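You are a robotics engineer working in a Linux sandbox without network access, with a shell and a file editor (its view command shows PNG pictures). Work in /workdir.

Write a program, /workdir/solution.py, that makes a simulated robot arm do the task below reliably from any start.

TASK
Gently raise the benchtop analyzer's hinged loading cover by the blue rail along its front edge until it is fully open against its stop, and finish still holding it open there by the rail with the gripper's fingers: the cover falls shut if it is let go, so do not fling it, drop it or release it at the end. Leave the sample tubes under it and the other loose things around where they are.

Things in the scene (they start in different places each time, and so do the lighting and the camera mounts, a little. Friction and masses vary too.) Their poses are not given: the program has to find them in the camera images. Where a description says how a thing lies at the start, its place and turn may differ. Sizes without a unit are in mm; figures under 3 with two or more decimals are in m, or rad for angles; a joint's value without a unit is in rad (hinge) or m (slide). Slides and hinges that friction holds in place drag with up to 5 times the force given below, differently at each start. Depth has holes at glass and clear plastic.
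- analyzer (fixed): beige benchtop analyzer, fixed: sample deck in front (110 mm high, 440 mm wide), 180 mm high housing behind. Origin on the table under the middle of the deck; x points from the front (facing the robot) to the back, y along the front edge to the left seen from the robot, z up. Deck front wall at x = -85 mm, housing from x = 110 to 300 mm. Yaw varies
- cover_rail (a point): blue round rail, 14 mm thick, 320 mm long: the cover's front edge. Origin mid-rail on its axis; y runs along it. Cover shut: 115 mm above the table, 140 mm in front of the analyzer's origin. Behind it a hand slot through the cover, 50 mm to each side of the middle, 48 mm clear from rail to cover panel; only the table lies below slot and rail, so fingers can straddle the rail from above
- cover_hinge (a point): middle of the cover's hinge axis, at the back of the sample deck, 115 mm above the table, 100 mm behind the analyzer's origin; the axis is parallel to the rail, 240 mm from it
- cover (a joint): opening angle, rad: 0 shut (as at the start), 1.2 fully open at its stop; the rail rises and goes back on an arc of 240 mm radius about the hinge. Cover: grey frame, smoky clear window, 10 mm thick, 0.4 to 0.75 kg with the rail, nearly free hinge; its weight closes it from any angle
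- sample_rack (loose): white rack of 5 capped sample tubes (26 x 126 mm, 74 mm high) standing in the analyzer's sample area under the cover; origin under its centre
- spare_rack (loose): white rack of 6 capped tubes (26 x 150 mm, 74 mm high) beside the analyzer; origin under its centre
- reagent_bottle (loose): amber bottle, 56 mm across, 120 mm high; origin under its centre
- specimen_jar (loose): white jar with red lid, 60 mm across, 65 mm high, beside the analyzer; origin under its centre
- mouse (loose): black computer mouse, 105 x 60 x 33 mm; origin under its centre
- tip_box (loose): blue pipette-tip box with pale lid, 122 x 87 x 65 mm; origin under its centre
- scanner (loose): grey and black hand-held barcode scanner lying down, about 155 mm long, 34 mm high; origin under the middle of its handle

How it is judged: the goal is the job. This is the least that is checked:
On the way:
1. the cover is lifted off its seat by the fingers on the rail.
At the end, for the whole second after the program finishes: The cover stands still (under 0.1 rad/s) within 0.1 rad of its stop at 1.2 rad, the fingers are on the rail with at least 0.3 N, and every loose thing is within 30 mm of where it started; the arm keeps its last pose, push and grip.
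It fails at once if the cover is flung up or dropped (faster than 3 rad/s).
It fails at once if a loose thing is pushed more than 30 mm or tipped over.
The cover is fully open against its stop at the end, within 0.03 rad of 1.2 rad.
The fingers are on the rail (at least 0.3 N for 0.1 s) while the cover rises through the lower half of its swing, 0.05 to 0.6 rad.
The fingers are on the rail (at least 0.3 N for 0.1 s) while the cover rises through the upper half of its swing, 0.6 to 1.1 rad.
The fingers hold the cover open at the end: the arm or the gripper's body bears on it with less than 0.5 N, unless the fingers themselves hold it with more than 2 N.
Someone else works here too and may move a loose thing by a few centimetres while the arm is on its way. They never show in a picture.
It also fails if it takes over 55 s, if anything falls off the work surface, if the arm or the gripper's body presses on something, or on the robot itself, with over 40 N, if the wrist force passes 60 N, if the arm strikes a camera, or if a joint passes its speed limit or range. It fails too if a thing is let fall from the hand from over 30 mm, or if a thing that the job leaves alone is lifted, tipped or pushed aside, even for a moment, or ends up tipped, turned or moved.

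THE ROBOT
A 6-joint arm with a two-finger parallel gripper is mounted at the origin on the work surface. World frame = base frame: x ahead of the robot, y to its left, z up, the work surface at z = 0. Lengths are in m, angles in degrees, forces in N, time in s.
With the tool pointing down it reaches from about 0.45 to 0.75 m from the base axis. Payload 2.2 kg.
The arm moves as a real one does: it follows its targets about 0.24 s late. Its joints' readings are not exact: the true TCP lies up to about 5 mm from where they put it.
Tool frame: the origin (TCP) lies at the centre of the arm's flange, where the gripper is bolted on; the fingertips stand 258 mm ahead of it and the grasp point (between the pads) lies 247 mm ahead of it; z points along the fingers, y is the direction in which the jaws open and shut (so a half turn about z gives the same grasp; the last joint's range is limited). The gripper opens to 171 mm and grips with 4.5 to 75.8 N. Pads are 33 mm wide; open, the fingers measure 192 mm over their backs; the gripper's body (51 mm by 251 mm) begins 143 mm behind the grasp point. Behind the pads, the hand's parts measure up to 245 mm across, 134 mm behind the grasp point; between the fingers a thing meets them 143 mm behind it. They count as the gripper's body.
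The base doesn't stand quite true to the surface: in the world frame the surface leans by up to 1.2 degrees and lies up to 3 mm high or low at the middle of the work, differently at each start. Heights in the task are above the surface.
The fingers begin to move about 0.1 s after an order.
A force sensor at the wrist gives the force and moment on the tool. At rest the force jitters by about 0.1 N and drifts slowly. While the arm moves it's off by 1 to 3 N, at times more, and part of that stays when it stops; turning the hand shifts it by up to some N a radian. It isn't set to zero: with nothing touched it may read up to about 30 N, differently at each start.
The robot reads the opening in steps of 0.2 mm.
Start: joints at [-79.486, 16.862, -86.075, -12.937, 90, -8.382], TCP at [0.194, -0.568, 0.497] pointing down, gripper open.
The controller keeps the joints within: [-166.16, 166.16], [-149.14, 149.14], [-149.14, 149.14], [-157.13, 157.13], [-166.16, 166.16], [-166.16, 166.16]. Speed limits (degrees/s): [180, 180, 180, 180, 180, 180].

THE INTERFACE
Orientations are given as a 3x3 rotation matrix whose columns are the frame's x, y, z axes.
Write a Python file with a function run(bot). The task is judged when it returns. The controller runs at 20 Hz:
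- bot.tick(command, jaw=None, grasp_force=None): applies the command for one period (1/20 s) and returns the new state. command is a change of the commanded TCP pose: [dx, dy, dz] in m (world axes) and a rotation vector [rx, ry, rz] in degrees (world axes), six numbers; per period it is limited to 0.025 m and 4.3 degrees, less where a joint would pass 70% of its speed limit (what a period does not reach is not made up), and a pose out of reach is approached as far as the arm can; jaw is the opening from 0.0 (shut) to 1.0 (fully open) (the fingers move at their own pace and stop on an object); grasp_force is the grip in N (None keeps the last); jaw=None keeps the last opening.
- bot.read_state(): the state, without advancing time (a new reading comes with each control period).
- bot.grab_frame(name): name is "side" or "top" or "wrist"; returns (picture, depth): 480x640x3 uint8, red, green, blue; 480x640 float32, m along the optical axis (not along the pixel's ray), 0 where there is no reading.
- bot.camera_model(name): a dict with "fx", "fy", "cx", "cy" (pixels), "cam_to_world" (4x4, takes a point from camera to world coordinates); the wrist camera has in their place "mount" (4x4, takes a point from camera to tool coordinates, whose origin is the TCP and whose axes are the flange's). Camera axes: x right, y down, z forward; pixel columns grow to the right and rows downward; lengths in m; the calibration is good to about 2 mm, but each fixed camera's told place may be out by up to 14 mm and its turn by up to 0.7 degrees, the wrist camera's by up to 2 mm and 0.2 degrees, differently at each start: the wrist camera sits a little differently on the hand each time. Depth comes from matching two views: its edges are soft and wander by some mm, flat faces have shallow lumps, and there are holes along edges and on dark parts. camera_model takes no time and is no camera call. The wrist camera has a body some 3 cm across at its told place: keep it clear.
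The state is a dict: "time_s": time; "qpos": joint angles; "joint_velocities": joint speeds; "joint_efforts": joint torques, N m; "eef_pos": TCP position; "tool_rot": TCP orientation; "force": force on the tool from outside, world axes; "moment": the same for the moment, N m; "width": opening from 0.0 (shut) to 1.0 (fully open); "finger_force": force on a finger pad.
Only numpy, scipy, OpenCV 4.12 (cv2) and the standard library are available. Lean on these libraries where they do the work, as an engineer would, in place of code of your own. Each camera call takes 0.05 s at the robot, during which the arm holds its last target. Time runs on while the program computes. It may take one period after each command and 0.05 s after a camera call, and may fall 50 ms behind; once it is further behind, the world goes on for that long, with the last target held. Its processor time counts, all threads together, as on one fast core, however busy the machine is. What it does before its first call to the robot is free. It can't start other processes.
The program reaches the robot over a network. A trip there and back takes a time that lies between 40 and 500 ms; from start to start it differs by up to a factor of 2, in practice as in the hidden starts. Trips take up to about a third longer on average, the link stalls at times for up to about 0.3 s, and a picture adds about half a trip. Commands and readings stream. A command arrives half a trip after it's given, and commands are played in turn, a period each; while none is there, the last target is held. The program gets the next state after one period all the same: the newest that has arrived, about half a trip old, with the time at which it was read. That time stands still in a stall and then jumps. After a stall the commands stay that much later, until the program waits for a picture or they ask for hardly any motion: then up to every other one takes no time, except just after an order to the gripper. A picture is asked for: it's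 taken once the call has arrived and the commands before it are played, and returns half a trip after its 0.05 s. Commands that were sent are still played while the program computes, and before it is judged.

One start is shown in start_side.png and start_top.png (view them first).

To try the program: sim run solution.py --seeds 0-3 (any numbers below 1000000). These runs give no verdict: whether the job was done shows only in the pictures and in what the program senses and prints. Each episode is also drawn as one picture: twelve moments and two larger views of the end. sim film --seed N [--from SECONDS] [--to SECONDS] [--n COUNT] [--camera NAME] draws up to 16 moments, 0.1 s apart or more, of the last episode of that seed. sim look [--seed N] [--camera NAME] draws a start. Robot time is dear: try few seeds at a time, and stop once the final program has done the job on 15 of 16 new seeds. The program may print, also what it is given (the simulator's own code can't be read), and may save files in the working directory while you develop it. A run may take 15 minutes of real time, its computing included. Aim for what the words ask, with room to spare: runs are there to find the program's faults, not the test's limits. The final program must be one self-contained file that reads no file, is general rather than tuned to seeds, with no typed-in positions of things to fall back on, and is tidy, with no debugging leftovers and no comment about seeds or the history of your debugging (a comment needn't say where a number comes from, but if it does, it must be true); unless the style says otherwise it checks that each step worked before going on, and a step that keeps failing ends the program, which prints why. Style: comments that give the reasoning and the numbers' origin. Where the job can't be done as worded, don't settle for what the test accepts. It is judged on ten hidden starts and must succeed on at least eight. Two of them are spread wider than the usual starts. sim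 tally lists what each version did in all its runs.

View /workdir/start_side.png

View /workdir/start_top.png

```bash
cd /workdir; ls -la; sim --help; nproc; python3 -c "import matplotlib; print('mpl')"
```

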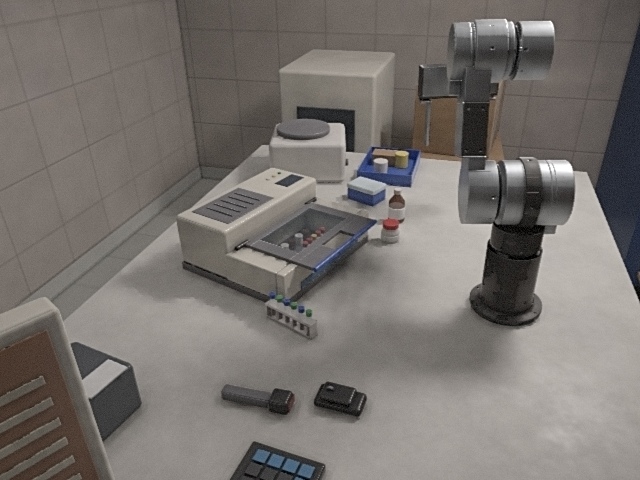

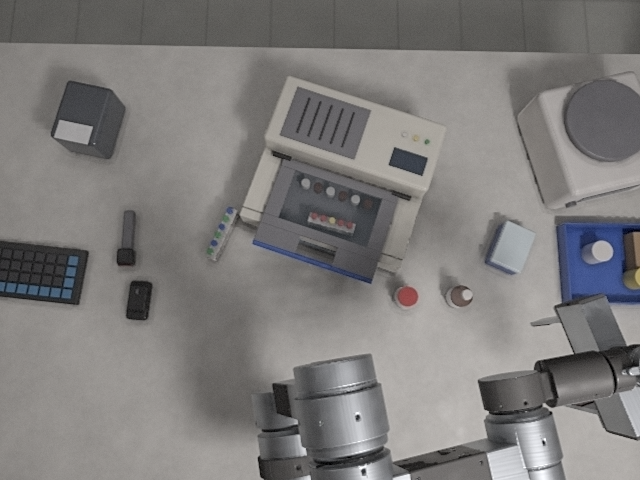

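```text
total 824
drwxr-xr-x  3 agent agent   4096 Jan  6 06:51 .
drwxr-xr-x 23 root  root    4096 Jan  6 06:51 ..
drwxr-xr-x  2 agent agent   4096 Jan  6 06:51 pics
-rw-r--r--  1 agent agent 430406 Jan  1  1970 start_side.png
-rw-r--r--  1 agent agent 393445 Jan  1  1970 start_top.png
usage: sim [-h] {run,look,film,tally} ...

positional arguments:
  {run,look,film,tally}

options:
  -h, --help            show this help message and exit
4
Traceback (most recent call last):
  File "<string>", line 1, in <module>
    import matplotlib; print('mpl')
    ^^^^^^^^^^^^^^^^^
ModuleNotFoundError: No module named 'matplotlib'
```

```bash
cd /workdir; sim run --help; sim look --help; sim film --help; ls pics; mkdir -p dev; cat > dev/probe.py <<'E'
import numpy as np, pickle, time
def run(bot):
    s=bot.read_state(); print(s)
    d={'s':s}
    for n in ['top','side','wrist']:
        d[n]=bot.grab_frame(n)+(bot.camera_model(n),)
        print(n,d[n][2],bot.read_state()['time_s'])
    pickle.dump(d,open('/workdir/dev/p_%d.pkl'%int(time.time()*1000%1e8),'wb'))
E
sim run dev/probe.py --seeds 0-3; ls dev pics
```

```text
usage: sim run [-h] [--seeds SEEDS] [--film] program

positional arguments:
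  program

options:
  -h, --help     show this help message and exit
  --seeds SEEDS
  --film
usage: sim look [-h] [--seed SEED] [--camera CAMERA]

options:
  -h, --help       show this help message and exit
  --seed SEED
  --camera CAMERA
usage: sim film [-h] [--seed SEED] [--from START] [--to STOP] [--n N]
                [--camera CAMERA]

options:
  -h, --help       show this help message and exit
  --seed SEED
  --from START
  --to STOP
  --n N
  --camera CAMERA
seed 0: ran (2.35 s)
  peaks (forces smoothed over 0.04 s; joint_speed as a share of its limit): {'wrist_N': 0.1, 'joint_speed': 0.0}
  printed:
    {'time_s': 0.0, 'qpos': array([-79.48647205,  17.30617917, -86.07968236, -12.62029307,
            90.0089234 ,  -8.3844931 ]), 'joint_velocities': array([-0.09621338, -0.03331671, -0.04831684, -0.07172457, -0.20742313,
            0.01189557]), 'joint_efforts': array([-2.57278455e-01, -4.30834909e+01,  3.04612599e+01, -6.31901305e+00,
           -5.94736178e-02,  4.09561366e-03]), 'eef_pos': array([ 0.19448866, -0.56867253,  0.4911137 ]), 'tool_rot': array([[ 0.32386868, -0.94609929, -0.00228488],
           [-0.94601002, -0.32386992,  0.0131654 ],
           [-0.01319578, -0.00210234, -0.99991072]]), 'force': array([  6.27585385,  12.27080608, -20.56690721]), 'moment': array([ 0.40656211, -0.02110789,  0.11256448]), 'finger_force': 0.0, 'width': 0.9996499824991251}
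    top {'fx': 519.6904959063235, 'fy': 519.6904959063235, 'cx': 319.11796746992036, 'cy': 242.73888783893236, 'cam_to_world': array([[ 0.00520715, -0.98406258,  0.17774623,  0.2585302 ],
           [-0.99992971, -0.00323062,  0.01140755, -0.04478745],
           [-0.01065151, -0.17779313, -0.98401024,  1.45047447],
           [ 0.        ,  0.        ,  0.        ,  1.        ]])} 0.2417
    side {'fx': 525.2505315001054, 'fy': 525.2505315001054, 'cx': 328.27535529198633, 'cy': 244.5395866977172, 'cam_to_world': array([[-0.95694589, -0.14965388,  0.24871324,  0.12422739],
           [-0.29025523,  0.50086389, -0.8154062 ,  1.21252373],
           [-0.00254278, -0.85248993, -0.52273746,  0.87606329],
           [ 0.        ,  0.        ,  0.        ,  1.        ]])} 0.6083
    wrist {'fx': 429.7270042916834, 'fy': 429.7270042916834, 'cx': 318.72476309415293, 'cy': 235.2767746690364, 'mount': array([[ 3.17095303e-04, -9.79473054e-01, -2.01574891e-01,
             7.10120700e-02],
           [ 9.99999889e-01,  3.80911124e-04, -2.77797072e-04,
             1.77978876e-02],
           [ 3.48876865e-04, -2.01574780e-01,  9.79473066e-01,
             1.97152353e-02],
           [ 0.00000000e+00,  0.00000000e+00,  0.00000000e+00,
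             1.00000000e+00]])} 0.9417
seed 1: ran (2.51 s)
  peaks (forces smoothed over 0.04 s; joint_speed as a share of its limit): {'wrist_N': 0.13, 'joint_speed': 0.0}
  printed:
    {'time_s': 0.0, 'qpos': array([-79.50107422,  16.86484308, -86.65777658, -12.62171106,
            89.99894864,  -8.38182114]), 'joint_velocities': array([-1.52066843e-01,  1.87256039e-02, -6.00850458e-02, -1.03831793e-04,
            5.45874937e-02,  1.01553174e-01]), 'joint_efforts': array([ 7.83498121e-01, -4.60436832e+01,  2.79588756e+01, -6.30340233e+00,
            9.48519350e-03,  9.53927776e-03]), 'eef_pos': array([ 0.19385558, -0.56614444,  0.4906358 ]), 'tool_rot': array([[ 0.3235772 , -0.94619738, -0.00288307],
           [-0.94607386, -0.32358205,  0.0154566 ],
           [-0.0155579 , -0.0022738 , -0.99987638]]), 'force': array([  1.88496131, -11.54937788,  -5.29944202]), 'moment': array([ 0.03786372, -0.00018703,  0.02921514]), 'finger_force': 0.0, 'width': 0.9996499824991251}
    top {'fx': 519.6904959063235, 'fy': 519.6904959063235, 'cx': 319.11796746992036, 'cy': 242.73888783893236, 'cam_to_world': array([[ 0.01472747, -0.98576884,  0.16746015,  0.27108949],
           [-0.99973096, -0.01751861, -0.01520234, -0.00338475],
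           [ 0.01791967, -0.1671912 , -0.98576163,  1.42727161],
           [ 0.        ,  0.        ,  0.        ,  1.        ]])} 0.275
    side {'fx': 525.2505315001054, 'fy': 525.2505315001054, 'cx': 328.27535529198633, 'cy': 244.5395866977172, 'cam_to_world': array([[-0.96379088, -0.14949817,  0.22081085,  0.15484004],
           [-0.26608467,  0.48484092, -0.83314359,  1.21974125],
           [ 0.01749531, -0.86173057, -0.50706443,  0.86059916],
           [ 0.        ,  0.        ,  0.        ,  1.        ]])} 0.675
    wrist {'fx': 429.7270042916834, 'fy': 429.7270042916834, 'cx': 318.72476309415293, 'cy': 235.2767746690364, 'mount': array([[ 3.17095303e-04, -9.79473054e-01, -2.01574891e-01,
             7.10121205e-02],
           [ 9.99999889e-01,  3.80911124e-04, -2.77797072e-04,
             1.77985484e-02],
           [ 3.48876865e-04, -2.01574780e-01,  9.79473066e-01,
             1.97176718e-02],
           [ 0.00000000e+00,  0.00000000e+00,  0.00000000e+00,
             1.00000000e+00]])} 1.0917
seed 2: ran (2.04 s)
  peaks (forces smoothed over 0.04 s; joint_speed as a share of its limit): {'wrist_N': 0.31, 'joint_speed': 0.0}
  printed:
    {'time_s': 0.0, 'qpos': array([-79.48251064,  17.30404347, -86.65412005, -12.61543521,
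            90.00966929,  -8.38109507]), 'joint_velocities': array([-0.24629354,  0.22838803, -0.28583354,  0.2830065 , -0.03176605,
           -0.07799916]), 'joint_efforts': array([-4.85243846e-01, -4.27571783e+01,  2.77810995e+01, -6.37836751e+00,
           -7.35267716e-02, -7.33972721e-03]), 'eef_pos': array([ 0.19428681, -0.56735584,  0.48610059]), 'tool_rot': array([[ 0.32384456, -0.94610137, -0.00411141],
           [-0.94582684, -0.32385084,  0.02307   ],
           [-0.02315804, -0.00358241, -0.9997254 ]]), 'force': array([ -0.46736428,  -4.52332222, -17.61038028]), 'moment': array([ 0.09907304, -0.26420676,  0.0667579 ]), 'finger_force': 0.0, 'width': 0.9996499824991251}
    top {'fx': 519.6904959063235, 'fy': 519.6904959063235, 'cx': 319.11796746992036, 'cy': 242.73888783893236, 'cam_to_world': array([[ 1.20285898e-03, -9.82560880e-01,  1.85937278e-01,
             2.47267414e-01],
           [-9.99127740e-01,  6.58036823e-03,  4.12366055e-02,
            -5.73121639e-02],
           [-4.17410112e-02, -1.85824694e-01, -9.81695916e-01,
             1.43176569e+00],
           [ 0.00000000e+00,  0.00000000e+00,  0.00000000e+00,
             1.00000000e+00]])} 0.175
    side {'fx': 525.2505315001054, 'fy': 525.2505315001054, 'cx': 328.27535529198633, 'cy': 244.5395866977172, 'cam_to_world': array([[-0.9540186 , -0.15629046,  0.25577687,  0.12476309],
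           [-0.29973537,  0.4897606 , -0.8187144 ,  1.22252011],
           [ 0.00268782, -0.85773414, -0.5140865 ,  0.88121919],
           [ 0.        ,  0.        ,  0.        ,  1.        ]])} 0.425
    wrist {'fx': 429.7270042916834, 'fy': 429.7270042916834, 'cx': 318.72476309415293, 'cy': 235.2767746690364, 'mount': array([[ 3.17095303e-04, -9.79473054e-01, -2.01574891e-01,
             7.10155516e-02],
           [ 9.99999889e-01,  3.80911124e-04, -2.77797072e-04,
             1.77990604e-02],
           [ 3.48876865e-04, -2.01574780e-01,  9.79473066e-01,
             1.97204227e-02],
           [ 0.00000000e+00,  0.00000000e+00,  0.00000000e+00,
             1.00000000e+00]])} 0.6667
seed 3: ran (2.41 s)
  peaks (forces smoothed over 0.04 s; joint_speed as a share of its limit): {'wrist_N': 0.29, 'joint_speed': 0.0}
  printed:
    {'time_s': 0.0, 'qpos': array([-79.47674276,  17.30831842, -86.65331598, -12.61701045,
            90.01761144,  -8.3824156 ]), 'joint_velocities': array([-0.26837606,  0.32752553, -0.34653913,  0.33052986, -0.14668056,
           -0.06792838]), 'joint_efforts': array([-1.02753429e+00, -4.32089070e+01,  2.76914110e+01, -6.33594145e+00,
           -1.04480699e-01, -1.40299147e-03]), 'eef_pos': array([ 0.19435491, -0.56735061,  0.48606942]), 'tool_rot': array([[ 0.32396152, -0.94606187, -0.00398349],
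           [-0.94578648, -0.3239646 ,  0.02312742],
           [-0.02317048, -0.00372486, -0.99972459]]), 'force': array([ 5.74666742, -0.11002688,  0.3668919 ]), 'moment': array([-0.01255258, -0.0732302 ,  0.05218289]), 'finger_force': 0.0, 'width': 0.9996499824991251}
    top {'fx': 519.6904959063235, 'fy': 519.6904959063235, 'cx': 319.11796746992036, 'cy': 242.73888783893236, 'cam_to_world': array([[ 0.01512277, -0.98631219,  0.16419371,  0.25128486],
           [-0.99988002, -0.01436677,  0.00579091, -0.04886092],
           [-0.00335271, -0.16426159, -0.98641112,  1.45764801],
           [ 0.        ,  0.        ,  0.        ,  1.        ]])} 0.2667
    side {'fx': 525.2505315001054, 'fy': 525.2505315001054, 'cx': 328.27535529198633, 'cy': 244.5395866977172, 'cam_to_world': array([[-0.96018254, -0.13420827,  0.24502578,  0.12419261],
           [-0.27922153,  0.48992618, -0.82583756,  1.23545387],
           [-0.00921031, -0.86137128, -0.5078924 ,  0.853604  ],
           [ 0.        ,  0.        ,  0.        ,  1.        ]])} 0.65
    wrist {'fx': 429.7270042916834, 'fy': 429.7270042916834, 'cx': 318.72476309415293, 'cy': 235.2767746690364, 'mount': array([[ 3.17095303e-04, -9.79473054e-01, -2.01574891e-01,
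             7.10131027e-02],
           [ 9.99999889e-01,  3.80911124e-04, -2.77797072e-04,
             1.77982096e-02],
           [ 3.48876865e-04, -2.01574780e-01,  9.79473066e-01,
             1.97166662e-02],
           [ 0.00000000e+00,  0.00000000e+00,  0.00000000e+00,
             1.00000000e+00]])} 1.0083
4 run
dev:
p_18309968.pkl
p_18310097.pkl
p_18310108.pkl
p_18310246.pkl
probe.py

pics:
```

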